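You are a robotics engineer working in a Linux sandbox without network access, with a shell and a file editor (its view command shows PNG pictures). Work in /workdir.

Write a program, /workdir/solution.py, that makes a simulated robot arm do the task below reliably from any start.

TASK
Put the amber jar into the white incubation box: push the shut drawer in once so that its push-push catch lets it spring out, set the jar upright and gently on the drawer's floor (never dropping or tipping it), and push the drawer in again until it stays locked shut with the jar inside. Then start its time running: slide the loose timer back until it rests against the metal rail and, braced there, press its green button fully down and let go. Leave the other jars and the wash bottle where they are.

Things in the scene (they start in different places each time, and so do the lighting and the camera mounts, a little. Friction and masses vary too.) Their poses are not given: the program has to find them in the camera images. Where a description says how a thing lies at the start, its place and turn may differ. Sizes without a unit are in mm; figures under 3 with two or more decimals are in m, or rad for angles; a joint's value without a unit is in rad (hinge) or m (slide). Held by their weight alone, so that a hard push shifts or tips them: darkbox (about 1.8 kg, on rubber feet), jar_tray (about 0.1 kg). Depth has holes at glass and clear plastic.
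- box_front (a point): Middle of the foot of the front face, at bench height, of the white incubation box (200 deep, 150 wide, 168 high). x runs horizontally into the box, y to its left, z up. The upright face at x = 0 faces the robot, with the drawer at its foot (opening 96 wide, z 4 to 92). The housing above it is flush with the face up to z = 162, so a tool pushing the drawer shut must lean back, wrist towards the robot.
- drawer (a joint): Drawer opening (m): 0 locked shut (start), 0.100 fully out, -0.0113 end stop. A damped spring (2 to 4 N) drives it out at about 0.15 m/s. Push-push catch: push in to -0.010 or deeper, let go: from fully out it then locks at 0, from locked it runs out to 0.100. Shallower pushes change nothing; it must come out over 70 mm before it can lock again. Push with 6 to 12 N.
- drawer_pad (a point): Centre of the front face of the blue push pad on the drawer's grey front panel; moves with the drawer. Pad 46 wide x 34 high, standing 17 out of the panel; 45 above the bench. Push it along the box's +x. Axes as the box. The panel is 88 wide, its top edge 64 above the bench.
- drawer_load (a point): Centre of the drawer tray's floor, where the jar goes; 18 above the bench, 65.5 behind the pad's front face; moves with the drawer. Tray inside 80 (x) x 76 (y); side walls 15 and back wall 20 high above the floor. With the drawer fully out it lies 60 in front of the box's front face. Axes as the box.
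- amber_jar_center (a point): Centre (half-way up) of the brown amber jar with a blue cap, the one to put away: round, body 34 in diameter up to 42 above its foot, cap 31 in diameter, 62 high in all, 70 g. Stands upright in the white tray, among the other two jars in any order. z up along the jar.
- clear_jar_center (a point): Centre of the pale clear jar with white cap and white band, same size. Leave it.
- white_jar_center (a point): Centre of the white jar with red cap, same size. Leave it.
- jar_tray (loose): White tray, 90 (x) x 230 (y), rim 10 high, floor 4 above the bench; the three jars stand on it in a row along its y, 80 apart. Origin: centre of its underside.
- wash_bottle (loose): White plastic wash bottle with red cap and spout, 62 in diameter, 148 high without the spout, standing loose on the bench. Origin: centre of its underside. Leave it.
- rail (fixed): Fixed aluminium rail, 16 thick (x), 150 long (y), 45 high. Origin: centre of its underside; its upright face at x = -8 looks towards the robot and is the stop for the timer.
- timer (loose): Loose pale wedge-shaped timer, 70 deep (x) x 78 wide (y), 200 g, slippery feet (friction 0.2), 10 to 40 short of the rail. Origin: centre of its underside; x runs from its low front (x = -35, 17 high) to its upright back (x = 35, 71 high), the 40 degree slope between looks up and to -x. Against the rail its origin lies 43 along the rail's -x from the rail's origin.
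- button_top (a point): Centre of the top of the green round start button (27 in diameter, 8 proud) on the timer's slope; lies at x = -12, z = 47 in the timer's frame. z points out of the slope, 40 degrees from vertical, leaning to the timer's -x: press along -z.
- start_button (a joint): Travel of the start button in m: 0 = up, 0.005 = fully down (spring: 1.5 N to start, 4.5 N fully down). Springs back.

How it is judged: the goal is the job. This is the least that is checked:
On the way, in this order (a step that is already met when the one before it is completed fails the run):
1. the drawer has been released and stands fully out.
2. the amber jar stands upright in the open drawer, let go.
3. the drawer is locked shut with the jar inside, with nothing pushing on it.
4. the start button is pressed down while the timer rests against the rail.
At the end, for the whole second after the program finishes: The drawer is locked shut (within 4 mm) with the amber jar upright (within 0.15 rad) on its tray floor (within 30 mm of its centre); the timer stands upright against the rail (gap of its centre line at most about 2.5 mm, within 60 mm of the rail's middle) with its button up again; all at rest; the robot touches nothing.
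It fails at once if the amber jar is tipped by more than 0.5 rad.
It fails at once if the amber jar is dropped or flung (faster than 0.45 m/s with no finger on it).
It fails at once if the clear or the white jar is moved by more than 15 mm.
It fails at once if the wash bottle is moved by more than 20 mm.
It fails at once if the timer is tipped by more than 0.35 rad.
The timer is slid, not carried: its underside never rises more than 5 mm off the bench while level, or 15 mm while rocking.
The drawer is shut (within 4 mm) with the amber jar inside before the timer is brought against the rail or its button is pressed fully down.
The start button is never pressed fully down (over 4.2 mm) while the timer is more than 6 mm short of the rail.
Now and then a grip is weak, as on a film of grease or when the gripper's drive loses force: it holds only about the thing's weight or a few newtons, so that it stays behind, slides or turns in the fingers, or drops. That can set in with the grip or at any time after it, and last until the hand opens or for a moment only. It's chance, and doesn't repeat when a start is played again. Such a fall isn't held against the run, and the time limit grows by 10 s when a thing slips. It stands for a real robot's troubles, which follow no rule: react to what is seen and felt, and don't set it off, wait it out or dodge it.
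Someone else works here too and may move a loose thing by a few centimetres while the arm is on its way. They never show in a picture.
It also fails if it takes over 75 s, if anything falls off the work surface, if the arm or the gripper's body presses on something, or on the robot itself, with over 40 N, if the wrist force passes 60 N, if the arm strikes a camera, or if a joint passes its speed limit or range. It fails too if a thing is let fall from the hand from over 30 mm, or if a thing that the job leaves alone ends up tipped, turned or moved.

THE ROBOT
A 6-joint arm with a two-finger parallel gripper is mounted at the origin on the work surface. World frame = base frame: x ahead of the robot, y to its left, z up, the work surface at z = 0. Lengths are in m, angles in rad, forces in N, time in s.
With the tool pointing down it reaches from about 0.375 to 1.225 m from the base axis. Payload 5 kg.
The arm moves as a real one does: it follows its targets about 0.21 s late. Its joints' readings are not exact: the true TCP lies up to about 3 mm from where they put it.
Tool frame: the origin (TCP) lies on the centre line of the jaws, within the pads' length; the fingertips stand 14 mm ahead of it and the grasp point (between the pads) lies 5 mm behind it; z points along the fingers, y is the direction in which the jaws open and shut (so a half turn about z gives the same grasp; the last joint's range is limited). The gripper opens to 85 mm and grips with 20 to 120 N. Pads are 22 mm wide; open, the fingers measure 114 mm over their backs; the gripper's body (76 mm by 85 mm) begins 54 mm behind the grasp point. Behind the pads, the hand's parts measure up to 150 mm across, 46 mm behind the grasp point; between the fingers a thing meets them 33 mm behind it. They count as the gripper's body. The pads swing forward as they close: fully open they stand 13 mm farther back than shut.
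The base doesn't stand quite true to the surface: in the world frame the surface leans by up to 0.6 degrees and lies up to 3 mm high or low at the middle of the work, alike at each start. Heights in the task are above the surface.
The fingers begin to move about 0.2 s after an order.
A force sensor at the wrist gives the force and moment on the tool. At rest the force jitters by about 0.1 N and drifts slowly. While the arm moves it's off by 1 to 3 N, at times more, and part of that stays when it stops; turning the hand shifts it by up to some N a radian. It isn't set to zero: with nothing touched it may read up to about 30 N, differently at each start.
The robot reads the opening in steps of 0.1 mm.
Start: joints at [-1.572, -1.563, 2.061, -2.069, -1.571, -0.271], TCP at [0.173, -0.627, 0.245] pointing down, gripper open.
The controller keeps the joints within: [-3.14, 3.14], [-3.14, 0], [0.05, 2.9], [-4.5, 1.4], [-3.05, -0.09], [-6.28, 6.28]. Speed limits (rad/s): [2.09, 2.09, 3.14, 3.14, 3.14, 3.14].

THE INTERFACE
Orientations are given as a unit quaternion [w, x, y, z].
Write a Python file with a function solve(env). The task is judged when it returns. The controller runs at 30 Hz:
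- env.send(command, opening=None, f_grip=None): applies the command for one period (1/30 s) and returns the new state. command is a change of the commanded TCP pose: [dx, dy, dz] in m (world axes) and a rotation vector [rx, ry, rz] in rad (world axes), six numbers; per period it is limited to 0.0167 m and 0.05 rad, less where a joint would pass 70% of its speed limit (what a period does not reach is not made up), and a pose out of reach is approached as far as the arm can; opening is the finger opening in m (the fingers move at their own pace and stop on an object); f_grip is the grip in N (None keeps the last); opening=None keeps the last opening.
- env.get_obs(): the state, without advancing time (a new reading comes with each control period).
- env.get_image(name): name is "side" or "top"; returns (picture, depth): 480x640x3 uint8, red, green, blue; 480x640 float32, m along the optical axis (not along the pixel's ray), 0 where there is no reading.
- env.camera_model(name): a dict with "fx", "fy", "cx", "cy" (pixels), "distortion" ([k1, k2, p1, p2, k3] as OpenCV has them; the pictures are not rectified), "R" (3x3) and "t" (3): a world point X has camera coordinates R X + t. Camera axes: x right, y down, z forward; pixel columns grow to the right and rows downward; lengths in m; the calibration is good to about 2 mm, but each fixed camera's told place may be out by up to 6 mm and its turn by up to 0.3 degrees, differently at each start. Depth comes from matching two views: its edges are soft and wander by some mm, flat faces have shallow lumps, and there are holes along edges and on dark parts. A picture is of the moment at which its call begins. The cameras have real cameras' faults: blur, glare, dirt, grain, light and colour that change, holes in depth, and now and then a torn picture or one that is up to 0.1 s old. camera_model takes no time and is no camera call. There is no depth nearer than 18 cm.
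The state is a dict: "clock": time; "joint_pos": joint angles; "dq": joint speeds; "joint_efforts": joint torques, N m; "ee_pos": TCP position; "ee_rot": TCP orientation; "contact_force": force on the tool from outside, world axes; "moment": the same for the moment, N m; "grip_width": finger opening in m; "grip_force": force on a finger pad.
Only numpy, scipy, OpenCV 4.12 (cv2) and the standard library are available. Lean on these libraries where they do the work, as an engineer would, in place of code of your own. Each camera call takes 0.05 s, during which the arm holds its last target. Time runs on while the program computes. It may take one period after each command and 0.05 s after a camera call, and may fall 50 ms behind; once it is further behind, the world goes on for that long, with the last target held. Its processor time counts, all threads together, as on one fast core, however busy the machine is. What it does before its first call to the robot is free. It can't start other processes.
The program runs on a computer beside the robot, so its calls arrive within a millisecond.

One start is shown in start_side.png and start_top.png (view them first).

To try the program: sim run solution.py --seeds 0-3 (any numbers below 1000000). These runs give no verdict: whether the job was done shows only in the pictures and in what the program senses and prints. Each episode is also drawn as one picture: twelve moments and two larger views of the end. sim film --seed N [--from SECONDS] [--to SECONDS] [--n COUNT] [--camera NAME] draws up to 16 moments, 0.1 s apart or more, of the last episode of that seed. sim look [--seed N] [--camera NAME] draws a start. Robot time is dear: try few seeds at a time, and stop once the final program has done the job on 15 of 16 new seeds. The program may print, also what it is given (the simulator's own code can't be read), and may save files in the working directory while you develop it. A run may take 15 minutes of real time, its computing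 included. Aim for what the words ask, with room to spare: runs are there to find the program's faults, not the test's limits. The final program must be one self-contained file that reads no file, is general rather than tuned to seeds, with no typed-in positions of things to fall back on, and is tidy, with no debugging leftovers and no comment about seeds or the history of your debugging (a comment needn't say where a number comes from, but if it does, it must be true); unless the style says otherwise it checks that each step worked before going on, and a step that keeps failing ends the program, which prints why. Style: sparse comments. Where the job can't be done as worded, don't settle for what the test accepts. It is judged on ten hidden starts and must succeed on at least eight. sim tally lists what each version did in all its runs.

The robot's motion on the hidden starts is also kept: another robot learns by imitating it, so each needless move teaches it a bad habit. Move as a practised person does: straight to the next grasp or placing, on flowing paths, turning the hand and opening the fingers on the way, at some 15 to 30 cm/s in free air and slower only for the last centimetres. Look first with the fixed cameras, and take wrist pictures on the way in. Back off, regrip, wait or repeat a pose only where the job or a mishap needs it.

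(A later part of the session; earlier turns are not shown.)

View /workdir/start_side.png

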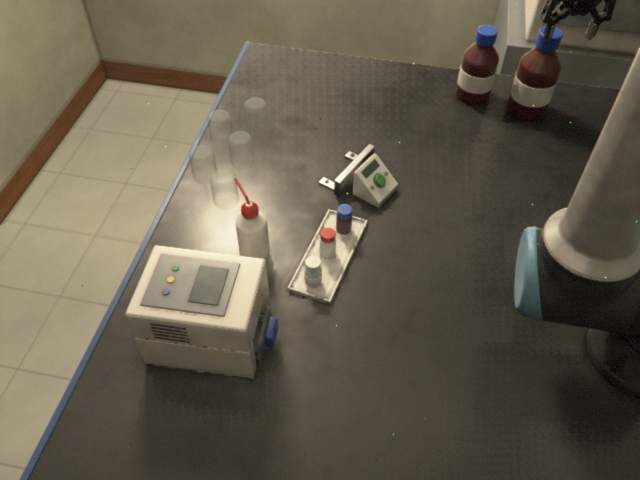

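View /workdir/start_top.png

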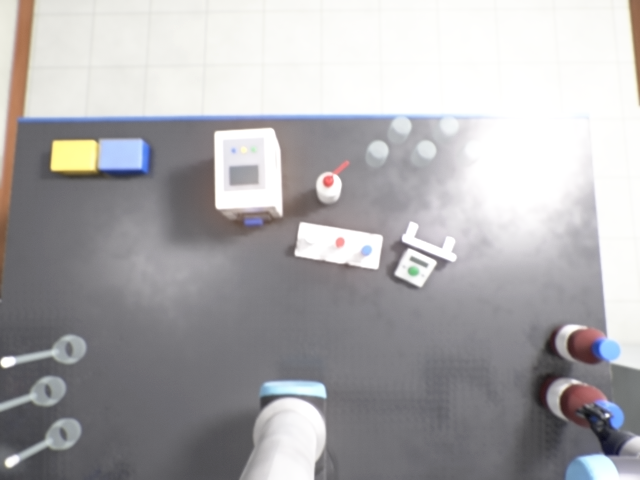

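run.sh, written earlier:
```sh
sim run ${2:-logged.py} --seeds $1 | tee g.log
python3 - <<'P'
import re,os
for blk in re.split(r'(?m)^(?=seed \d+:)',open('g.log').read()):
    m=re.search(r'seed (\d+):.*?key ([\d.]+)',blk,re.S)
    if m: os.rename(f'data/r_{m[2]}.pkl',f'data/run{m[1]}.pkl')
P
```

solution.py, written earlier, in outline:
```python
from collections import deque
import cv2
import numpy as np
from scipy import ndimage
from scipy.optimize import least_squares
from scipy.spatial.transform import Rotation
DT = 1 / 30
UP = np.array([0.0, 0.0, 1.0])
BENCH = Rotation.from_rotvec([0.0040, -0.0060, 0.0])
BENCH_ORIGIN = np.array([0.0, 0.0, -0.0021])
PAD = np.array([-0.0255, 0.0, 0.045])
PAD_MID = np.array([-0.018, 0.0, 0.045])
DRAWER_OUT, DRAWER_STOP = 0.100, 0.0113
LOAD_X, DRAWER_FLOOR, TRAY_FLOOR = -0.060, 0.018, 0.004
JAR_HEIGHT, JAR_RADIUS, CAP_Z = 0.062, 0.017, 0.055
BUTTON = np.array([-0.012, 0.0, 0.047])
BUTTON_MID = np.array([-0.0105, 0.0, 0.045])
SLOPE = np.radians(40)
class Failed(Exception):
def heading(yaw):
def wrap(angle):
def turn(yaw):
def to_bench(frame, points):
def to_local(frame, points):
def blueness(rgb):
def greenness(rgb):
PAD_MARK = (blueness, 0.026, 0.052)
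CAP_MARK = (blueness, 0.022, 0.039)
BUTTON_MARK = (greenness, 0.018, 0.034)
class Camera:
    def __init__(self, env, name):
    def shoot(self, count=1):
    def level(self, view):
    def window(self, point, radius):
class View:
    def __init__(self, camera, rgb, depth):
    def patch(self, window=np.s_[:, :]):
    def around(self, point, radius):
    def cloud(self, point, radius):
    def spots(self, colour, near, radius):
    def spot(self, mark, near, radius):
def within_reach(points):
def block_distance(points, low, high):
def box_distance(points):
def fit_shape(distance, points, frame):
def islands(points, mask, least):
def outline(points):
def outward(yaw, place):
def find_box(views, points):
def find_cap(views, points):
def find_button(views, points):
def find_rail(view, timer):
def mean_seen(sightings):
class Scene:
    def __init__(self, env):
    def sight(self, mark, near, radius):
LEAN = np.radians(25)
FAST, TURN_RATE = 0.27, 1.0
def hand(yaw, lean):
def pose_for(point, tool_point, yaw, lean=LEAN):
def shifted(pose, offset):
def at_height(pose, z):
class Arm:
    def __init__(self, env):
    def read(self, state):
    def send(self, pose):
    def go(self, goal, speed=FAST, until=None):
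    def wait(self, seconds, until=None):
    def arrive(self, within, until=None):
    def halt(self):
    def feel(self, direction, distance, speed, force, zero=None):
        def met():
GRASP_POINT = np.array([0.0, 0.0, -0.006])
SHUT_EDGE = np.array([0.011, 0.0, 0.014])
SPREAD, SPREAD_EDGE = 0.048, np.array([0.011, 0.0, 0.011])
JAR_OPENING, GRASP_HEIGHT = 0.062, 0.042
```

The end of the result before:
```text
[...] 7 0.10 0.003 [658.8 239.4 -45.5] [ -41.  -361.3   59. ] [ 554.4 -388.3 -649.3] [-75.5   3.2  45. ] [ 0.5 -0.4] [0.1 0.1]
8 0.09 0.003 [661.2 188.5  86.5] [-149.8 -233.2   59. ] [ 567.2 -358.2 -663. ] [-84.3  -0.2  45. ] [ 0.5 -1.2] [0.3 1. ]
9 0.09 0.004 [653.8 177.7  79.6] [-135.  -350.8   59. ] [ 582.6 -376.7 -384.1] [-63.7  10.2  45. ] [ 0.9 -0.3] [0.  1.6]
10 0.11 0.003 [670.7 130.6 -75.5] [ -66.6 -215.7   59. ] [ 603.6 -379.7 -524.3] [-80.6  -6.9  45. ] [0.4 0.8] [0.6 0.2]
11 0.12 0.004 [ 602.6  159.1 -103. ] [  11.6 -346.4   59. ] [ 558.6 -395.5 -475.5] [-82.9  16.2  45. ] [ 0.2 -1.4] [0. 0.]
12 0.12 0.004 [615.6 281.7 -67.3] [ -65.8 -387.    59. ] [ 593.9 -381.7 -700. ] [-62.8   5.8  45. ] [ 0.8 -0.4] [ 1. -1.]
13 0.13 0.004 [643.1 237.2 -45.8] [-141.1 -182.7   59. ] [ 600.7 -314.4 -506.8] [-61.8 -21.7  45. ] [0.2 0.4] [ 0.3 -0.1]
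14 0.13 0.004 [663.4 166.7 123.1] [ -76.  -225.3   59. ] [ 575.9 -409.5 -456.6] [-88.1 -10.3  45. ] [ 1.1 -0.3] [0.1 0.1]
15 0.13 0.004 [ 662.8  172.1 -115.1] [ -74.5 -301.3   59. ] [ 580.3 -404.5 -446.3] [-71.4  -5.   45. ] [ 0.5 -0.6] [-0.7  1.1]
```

```bash
cd /workdir; sh run.sh 3; cat > ana.py <<'E'
import sys,pickle
from solution import *
d=pickle.load(open(f'data/run{sys.argv[1]}.pkl','rb'));L=d['L'];M=d['marks']
for a,b in zip(M[::2],M[1::2]+[(len(L),)]):
    print('==',a[1]); f0=L[a[0]][0]['contact_force']; out=[]
    for o,c,op in L[a[0]:b[0]]:
        p=BENCH.apply(o['ee_pos']-BENCH_ORIGIN,inverse=True); f=o['contact_force']-f0
        out.append('%.1f:%.1f/%.1f/%.1f'%((p-a[2][:3])@a[3]*1e3,-f@a[3],np.linalg.norm(f-(f@a[3])*a[3]),o['grip_force'])+('/w%.1f'%(o['grip_width']*1e3) if a[1] in('grip','place') else ''))
    print('t=%.2f'%L[a[0]][0]['clock'],'  '.join(out))
ims=[d['ims'][i][2][0][100:460,120:520,::-1] for i in d['snaps']]
ims+=[ims[0]*0]*(-len(ims)%4)
cv2.imwrite('pics/d.png',cv2.resize(np.vstack([np.hstack(ims[i:i+4]) for i in range(0,len(ims),4)]),None,fx=1.25,fy=1.25))
E
python3 ana.py 3
```

View /workdir/pics/d.png

```text
seed 3: stopped at 29.68 s: the program stopped with an error, or used up its computing time (29.68 s)
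  peaks (forces smoothed over 0.04 s; joint_speed as a share of its limit): {'wrist_N': 16.6, 'joint_speed': 0.37}; upsets: ['darkbox was moved 25 mm at 3.5 s']
  printed:
    Traceback (most recent call last):
      File "/workdir/logged.py", line 533, in solve
        pickle.dump(dict(L=e.L,ims=e.ims,marks=e.marks,snaps=e.snaps,models={n:env.camera_model(n) for n in('top','side')}),open('data/r_%s.pkl'%k,'wb'))
        ~~~~~~~~~~~^^^^^^^^^^^^^^^^^^^^^^^^^^^^^^^^^^^^^^^^^^^^^^^^^^^^^^^^^^^^^^^^^^^^^^^^^^^^^^^^^^^^^^^^^^^^^^^^^^^^^^^^^^^^^^^^^^^^^^^^^^^^^^^^^^^^^^
    OSError: [Errno 27] File too large
    scene 0.3 [0.61108109 0.20982231 0.03844387] [ 0.57577911 -0.13912155  0.059     ] [ 0.54125103 -0.3271039   0.045     ] [ 0.60959385 -0.35510614 -0.36979723]
    True
    [ 0.57621587 -0.13920989  0.059     ]
    None
    True
    True
    [ 0.54076989 -0.32692397  0.045     ]
    gap 0.020857286980801443
    True
    True
    [-0.05255238  0.00174889  0.045     ]
    key 0.074217
seed 3 drawn, picture: /workdir/pics/film_19_3.png
1 run
Traceback (most recent call last):
  File "/workdir/ana.py", line 3, in <module>
    d=pickle.load(open(f'data/run{sys.argv[1]}.pkl','rb'));L=d['L'];M=d['marks']
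_pickle.UnpicklingError: pickle data was truncated
```

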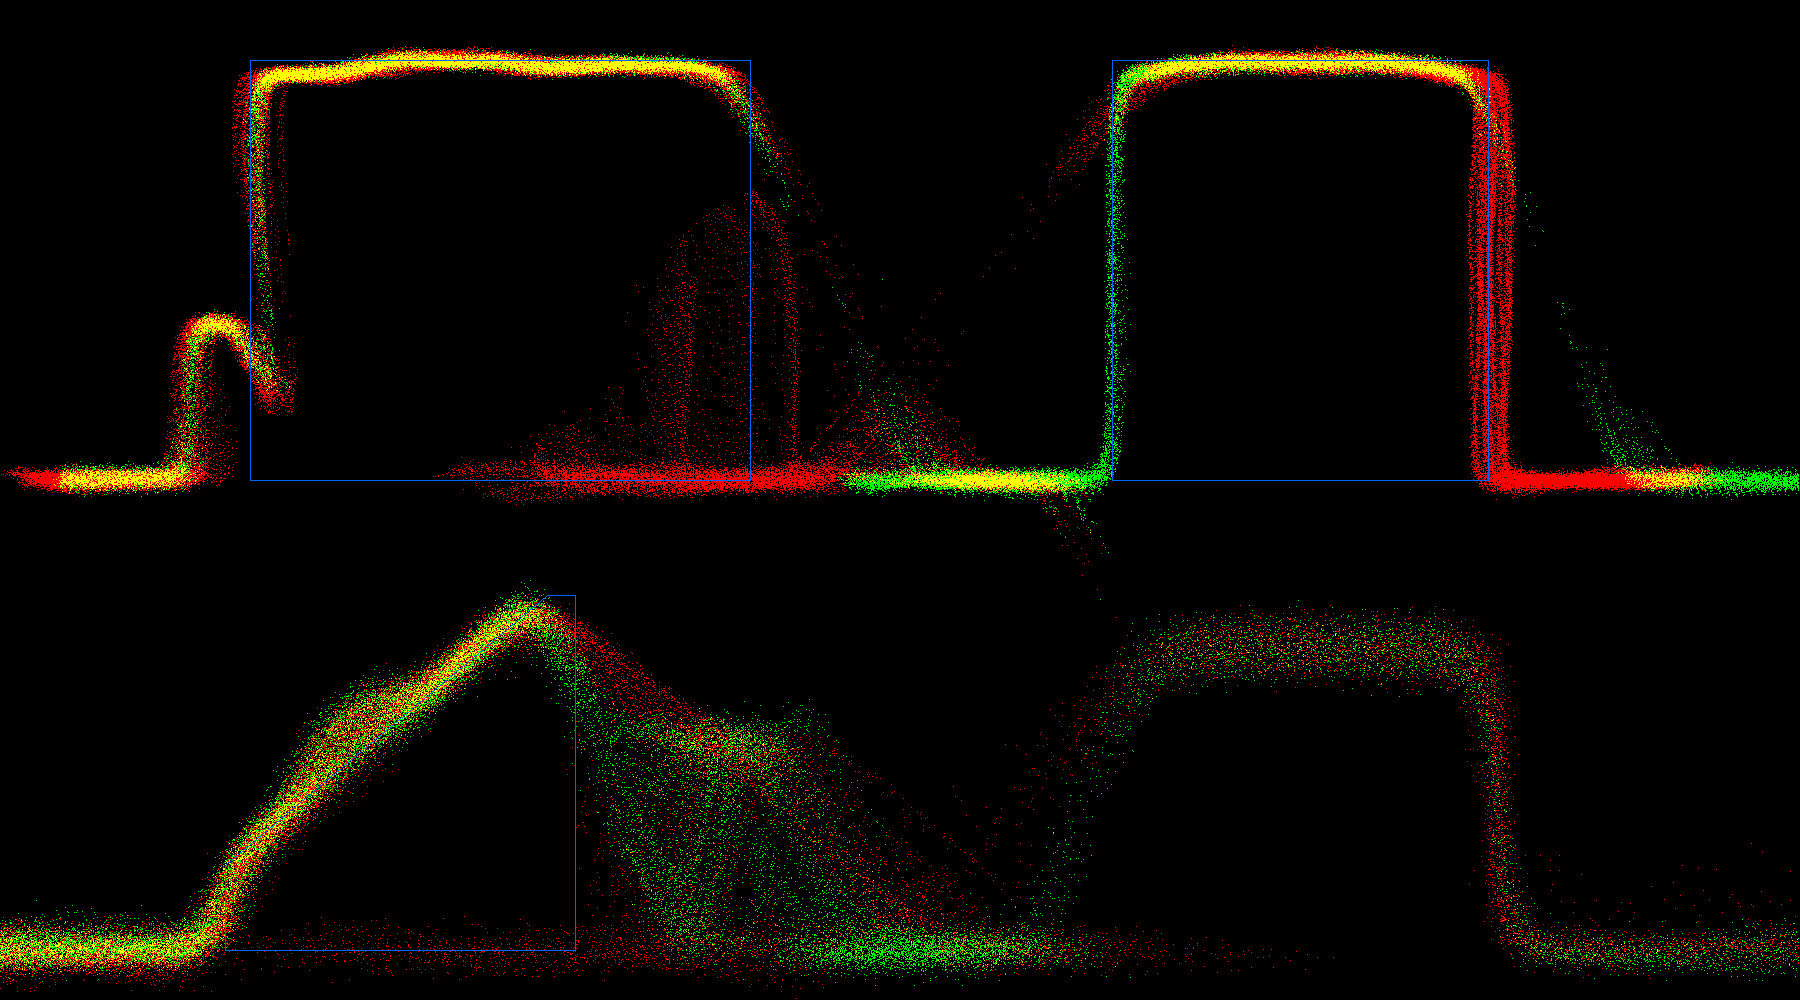

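View /workdir/pics/film_19_3.png

```bash
cd /workdir; ls -la data/run3.pkl; python3 - <<'E'
import pickle,numpy as np
u=pickle._Unpickler(open('data/run3.pkl','rb'))
try: u.load()
except Exception as e: print(type(e))
st=[x for m in u.metastack+[u.stack] for x in m]
L=[x for x in st if isinstance(x,list) and len(x)>300][0]
ims=[x for x in st if isinstance(x,tuple) and len(x)==4 and isinstance(x[1],str)]
print(len(L),len(ims))
pickle.dump(dict(L=L,ims=ims),open('data/r3.pkl','wb'))
f0=L[0][0]['contact_force'];pv=None
for i,(o,c,op) in enumerate(L):
    v=np.linalg.norm(o['ee_pos']-L[i-1][0]['ee_pos'])*30
    df=np.linalg.norm(o['contact_force']-L[i-1][0]['contact_force'])+abs(o['grip_force']-L[i-1][0]['grip_force'])
    if o['clock']>3 and (i%8==0 or (v<.03 and df>.9)): print('%.2f'%o['clock'],(o['ee_pos']*1e3).round(1),(o['contact_force']-f0).round(1),'%.1f %.1f'%(o['grip_width']*1e3,o['grip_force']))
import cv2
I=[cv2.putText(i[2][0][100:460,120:520,::-1].copy(),'%.1f'%i[0],(5,20),0,.7,(0,255,255),2) for i in ims[5:] if i[1]=='side']
I+=[I[0]*0]*(-len(I)%4)
cv2.imwrite('pics/e.png',np.vstack([np.hstack(I[i:i+4]) for i in range(0,len(I),4)]))
E
```

View /workdir/pics/e.png

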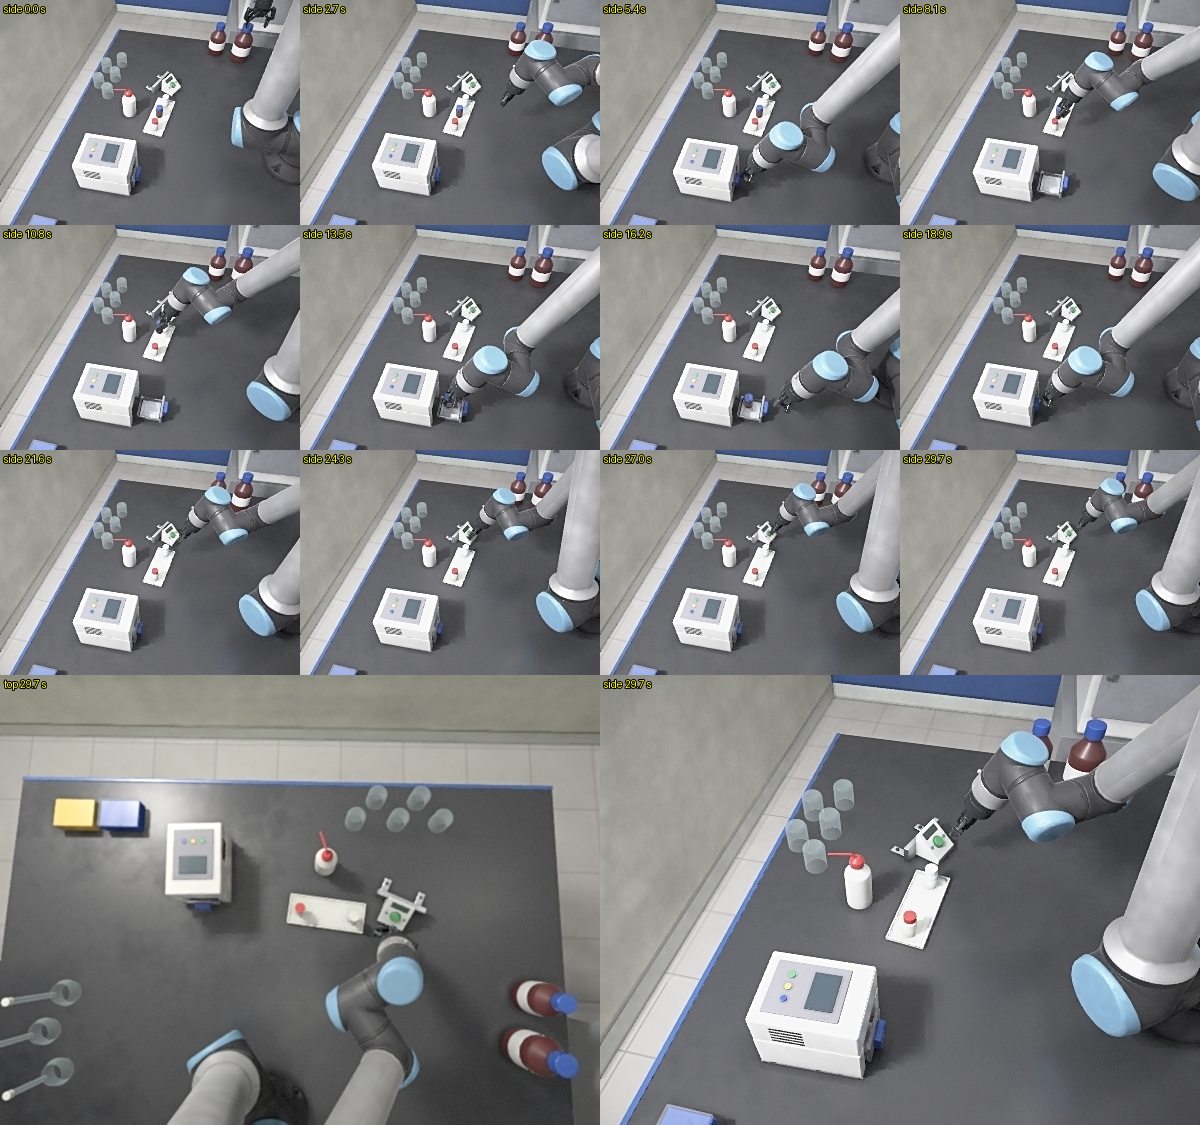

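```text
-rw-r--r-- 1 agent agent 67108864 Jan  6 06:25 data/run3.pkl
<class 'EOFError'>
835 30
3.27 [438.9  27.3 142.9] [-0.4 -0.  -0.8] 0.0 0.0
3.53 [465.5  93.3 132.8] [-1.1  0.8 -0.5] 0.0 0.0
3.80 [492.1 158.8 122.4] [ 0.   1.5 -0.4] 0.0 0.0
4.07 [518.  198.8  98.4] [-0.4 -0.1  0.2] 0.0 0.0
4.33 [541.5 206.2  64.8] [-0.7 -1.  -1.7] 0.0 0.0
4.60 [556.6 207.4  56.1] [-5.4 -0.6  5.2] -0.0 2.5
4.87 [561.  207.7  55.2] [-5.4 -0.5  4.4] -0.0 2.3
5.13 [562.8 207.8  55.2] [-5.5 -1.   4.6] -0.0 2.5
5.40 [564.8 207.8  55.2] [-6.2 -1.   5.3] -0.0 2.8
5.67 [566.9 207.9  55.2] [-6.3 -1.1  5.3] -0.0 2.8
5.83 [568.2 208.   55.2] [-9.3 -1.5  6.8] -0.0 4.5
5.87 [568.4 208.   55.1] [-12.6  -1.7   9.3] -0.0 6.0
5.90 [568.5 208.   55.1] [-14.6  -1.9  10.9] -0.0 6.7
5.93 [568.6 208.   55.1] [-11.5  -1.4   9.7] -0.0 5.7
5.97 [568.5 208.   55.1] [-9.6 -1.2  8.2] -0.0 4.4
6.00 [568.5 208.   55.1] [-8.  -1.2  6.8] -0.0 3.5
6.03 [568.4 208.   55.1] [-7.  -1.   6.2] -0.0 3.1
6.20 [568.3 208.   55.2] [-5.1 -0.6  4.6] -0.0 2.3
6.27 [567.9 208.   55.2] [-4.  -0.1  3.5] -0.0 1.9
6.47 [556.6 207.5  56.1] [-1.2 -0.4 -3. ] 0.0 0.8
6.88 [514.2 205.1  92.7] [-0.5  0.5 -1.7] 0.0 0.0
7.15 [507.5 177.1 111.7] [ 0.   1.  -1.3] 28.3 0.0
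7.42 [520.3 114.  115.4] [-0.7  0.3 -0.9] 62.0 0.0
7.68 [536.4  44.8 116.5] [-1.6 -0.6 -0.6] 62.0 0.0
7.95 [552.6 -25.2 117.4] [-1.1  0.4  0.5] 62.0 0.0
8.42 [ 571.8 -111.6  118.2] [-1.   0.2 -0.4] 62.0 0.0
8.78 [ 577.8 -137.7   99.3] [-1.1 -0.1  1. ] 62.0 0.0
9.15 [ 578.6 -139.4   59.8] [-0.  -0.3 -0.1] 62.0 0.0
9.42 [ 578.5 -139.3   43.6] [-1.   0.  -0.5] 62.0 0.0
9.68 [ 578.5 -139.3   41.6] [-0.6 -0.1 -0.3] 38.8 0.0
9.72 [ 578.5 -139.3   41.5] [-1.7  0.7  1.1] 33.8 2.4
9.75 [ 578.7 -139.3   41.7] [-2.   0.6  5.7] 32.8 29.2
9.95 [ 578.7 -139.4   41.7] [-2.8  0.9  6.5] 32.8 29.4
10.32 [ 578.6 -139.4   41.8] [-0.5 -0.5 -2.2] 32.7 29.9
10.58 [ 578.4 -139.5   67.3] [-0.3  0.  -2.5] 32.7 29.8
10.85 [ 578.5 -137.1  113.7] [ 0.1 -0.5 -1.3] 32.7 29.8
11.12 [575.5 -96.5 133.6] [-0.2 -0.2 -1.8] 32.7 29.8
11.38 [570.8 -28.4 135.9] [-0.3  0.1 -0.8] 32.7 29.9
11.65 [565.6  42.9 136.3] [ 0.4 -1.2 -1.8] 32.7 29.9
11.92 [560.4 114.5 136.5] [ 0.4 -0.1 -0.6] 32.7 29.9
12.28 [554.7 190.1 130.3] [-1.3  1.5  0.2] 32.7 29.8
12.65 [553.3 206.6  97.6] [-0.5 -0.4 -1.1] 32.7 29.8
12.92 [553.3 207.3  75. ] [ 0.4  0.2 -1.7] 32.7 29.8
13.18 [553.2 207.3  64.1] [-0.6 -0.  -1.5] 32.7 29.8
13.45 [553.2 207.4  62. ] [-0.6 -0.1 -1.3] 32.7 29.8
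13.72 [553.2 207.4  60. ] [-0.7 -0.1 -1.3] 32.7 29.8
13.98 [553.2 207.4  57.9] [-0.9  0.1 -1.2] 32.7 29.8
14.05 [553.2 207.4  57.4] [-1.9  0.2  1.5] 32.7 30.1
14.08 [553.3 207.4  57.2] [-3.3  0.   6.5] 32.7 30.5
14.15 [553.5 207.4  57.3] [-1.9  0.   2.9] 32.7 30.2
14.18 [553.4 207.4  57.4] [-0.9  0.2  1.2] 32.7 30.0
14.22 [553.4 207.4  57.4] [-0.3  0.3  0.3] 32.7 30.0
14.25 [553.4 207.4  57.4] [-0.3  0.2 -0. ] 32.7 29.9
14.32 [553.3 207.4  57.4] [-0.7  0.  -0.2] 36.3 0.0
14.52 [553.2 207.4  57.4] [-0.6 -0.  -0.4] 54.0 0.0
14.78 [552.5 207.3  59.1] [-0.4 -0.3 -1.2] 54.0 0.0
15.05 [543.2 206.9  83.9] [-0.9 -0.8 -0.6] 54.0 0.0
15.32 [515.8 205.8 107.5] [-0.7  0.  -0.1] 54.0 0.0
15.58 [471.  204.1 110.1] [-1.1  0.7 -0.6] 54.0 0.0
15.85 [439.8 203.   97. ] [-1.5 -0.1 -0.8] 30.7 0.0
16.22 [437.7 202.9  62. ] [-0.2 -0.2 -0.5] 0.0 0.0
16.48 [449.1 203.4  56.1] [-0.7 -0.2 -0.9] 0.0 0.0
16.75 [462.8 203.9  55.5] [-4.8 -0.9  2.3] -0.0 2.0
17.02 [484.6 204.8  55.6] [-5.6 -0.8  3.1] -0.0 2.6
17.28 [510.8 205.8  55.7] [-6.  -1.5  2. ] -0.0 2.8
17.55 [537.3 206.8  55.9] [-7.3 -1.5  3.6] -0.0 3.1
17.82 [558.5 207.6  56. ] [-5.5 -0.8  3.2] -0.0 2.6
17.98 [562.8 207.7  56.1] [-5.7 -1.4  3.4] -0.0 2.6
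18.08 [563.5 207.8  56.1] [-5.9 -1.4  3.7] -0.0 2.6
18.35 [564.8 207.8  56.1] [-5.7 -1.3  4. ] -0.0 2.6
18.62 [566.3 207.9  56.1] [-5.7 -1.3  3.7] -0.0 2.7
18.88 [567.9 207.9  56.1] [-5.9 -1.2  3.6] -0.0 2.7
18.98 [568.5 208.   56.1] [-8.2 -1.5  4.9] -0.0 3.8
19.02 [568.6 208.   56. ] [-10.6  -1.8   6.4] -0.0 4.9
19.05 [568.7 208.   56. ] [-12.7  -2.1   8.1] -0.0 6.0
19.08 [568.7 208.   56. ] [-12.1  -2.1   7.5] -0.0 5.9
19.12 [568.5 207.9  56.2] [-8.2 -1.5  3.6] -0.0 3.7
19.15 [568.4 207.9  56.3] [-5.3 -1.2  0.4] -0.0 2.3
19.18 [568.3 207.9  56.4] [-5.  -1.4 -0.9] -0.0 2.1
19.42 [566.9 207.9  56.6] [-3.5 -1.1 -2.6] -0.0 1.7
19.68 [544.9 207.   63.3] [ 0.   0.6 -1.1] 0.0 0.0
20.00 [508.8 195.6 106.3] [-1.6  1.7  0.9] 3.5 0.0
20.27 [499.6 141.2 119.4] [-0.3  0.2 -0. ] 43.2 0.0
20.53 [498.7  71.1 120.2] [ 0.1 -0.4  0.4] 48.0 0.0
20.80 [498.5  -0.5 119.9] [-0.1 -0.7 -1.1] 48.0 0.0
21.07 [498.3 -72.2 119.6] [-1.  -0.1 -1.1] 48.0 0.0
21.33 [ 498.1 -144.1  119.4] [-0.8  0.9 -1.9] 48.0 0.0
21.60 [ 497.9 -216.1  119.2] [-1.3  0.3  0.8] 48.0 0.0
21.97 [ 498.9 -293.4  111.1] [-0.6 -0.4  0.4] 48.0 0.0
22.33 [ 506.5 -313.6   67. ] [-2.1  0.9  1.1] 48.0 0.0
22.60 [ 515.2 -317.3   45.7] [-0.3 -0.2 -0.2] 48.0 0.0
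22.87 [ 525.  -321.2   42.5] [-1.2  0.2  0.2] 48.0 0.6
23.13 [ 533.  -324.3   42.3] [-1.1  0.4  1.9] 48.0 1.1
23.40 [ 535.4 -325.2   42.3] [-1.1  0.2  2.1] 48.0 1.3
23.67 [ 537.  -325.9   42.3] [-1.2  0.4  2. ] 48.0 1.3
23.93 [ 538.7 -326.5   42.4] [-1.2  0.5  2.4] 48.0 1.3
24.20 [ 540.5 -327.2   42.4] [-1.3  0.4  2.1] 48.0 1.3
24.47 [ 542.2 -327.9   42.4] [-1.4  0.3  2.3] 48.0 1.2
24.73 [ 544.  -328.6   42.4] [-1.3  0.2  2.1] 48.0 1.2
25.00 [ 545.7 -329.2   42.4] [-1.3  0.7  2.1] 48.0 1.2
25.07 [ 546.1 -329.4   42.4] [-2.3  1.4  2.8] 48.0 1.9
25.10 [ 546.3 -329.4   42.3] [-4.5  2.7  4.3] 48.0 3.2
25.13 [ 546.5 -329.5   42.3] [-6.7  4.   6. ] 48.0 4.8
25.17 [ 546.5 -329.4   42.3] [-6.3  3.9  5.1] 48.0 4.5
25.20 [ 546.3 -329.4   42.5] [-3.6  2.   1.2] 48.0 1.6
25.23 [ 546.3 -329.4   42.7] [-1.2  1.  -0.4] 48.0 0.4
25.27 [ 546.3 -329.4   42.9] [-0.3  0.2 -0.4] 48.0 0.0
25.63 [ 545.3 -329.1   47.2] [ 0.  -0.2 -0.7] 48.0 0.0
25.90 [ 542.4 -328.1   60.9] [-0.3 -0.2  0.1] 48.0 0.0
26.17 [ 541.6 -327.7   64.3] [-0.1  0.3 -0.5] 24.7 0.0
26.53 [ 541.5 -327.7   64.5] [-0.3  0.2 -0.6] 0.0 0.0
26.80 [ 542.3 -328.    63.6] [-0.2 -0.  -0.5] 0.0 0.0
27.07 [ 543.5 -328.4   62.1] [-0.3 -0.2 -0.5] 0.0 0.0
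27.33 [ 544.8 -328.9   60.4] [-0.5 -0.  -0.5] 0.0 0.0
27.60 [ 546.1 -329.4   58.8] [-0.3 -0.  -0.7] 0.0 0.0
27.87 [ 547.4 -329.9   57.2] [-1.3  0.1  0.7] 0.0 0.7
28.13 [ 548.7 -330.4   55.6] [-1.5  0.8  1.7] -0.0 1.3
28.40 [ 550.  -330.9   54.1] [-1.8  1.1  3.1] -0.0 1.9
28.53 [ 550.6 -331.2   53.2] [-3.1  1.6  4.4] -0.0 2.9
28.57 [ 550.8 -331.2   53.1] [-6.6  3.4  8.8] -0.0 5.9
28.60 [ 550.9 -331.3   52.9] [-10.3   5.2  13.5] -0.0 9.0
28.63 [ 551.  -331.3   52.9] [-11.    5.7  13.6] -0.0 9.6
28.67 [ 550.8 -331.3   53.1] [-7.4  3.4  6.8] -0.0 5.2
28.70 [ 550.7 -331.2   53.4] [-4.5  2.   2.4] -0.0 2.5
28.73 [ 550.6 -331.2   53.5] [-4.3  1.4  1.7] -0.0 2.1
28.97 [ 550.3 -331.1   54. ] [-3.8  1.   0.2] -0.0 2.0
29.03 [ 549.1 -330.6   55.5] [-2.9  0.8 -0.2] -0.0 1.4
29.30 [ 533.5 -324.8   75.5] [-0.5 -0.2  0.6] 0.0 0.0
29.57 [ 519.  -319.2   93.4] [-0.5  0.6  0. ] 0.0 0.0
```

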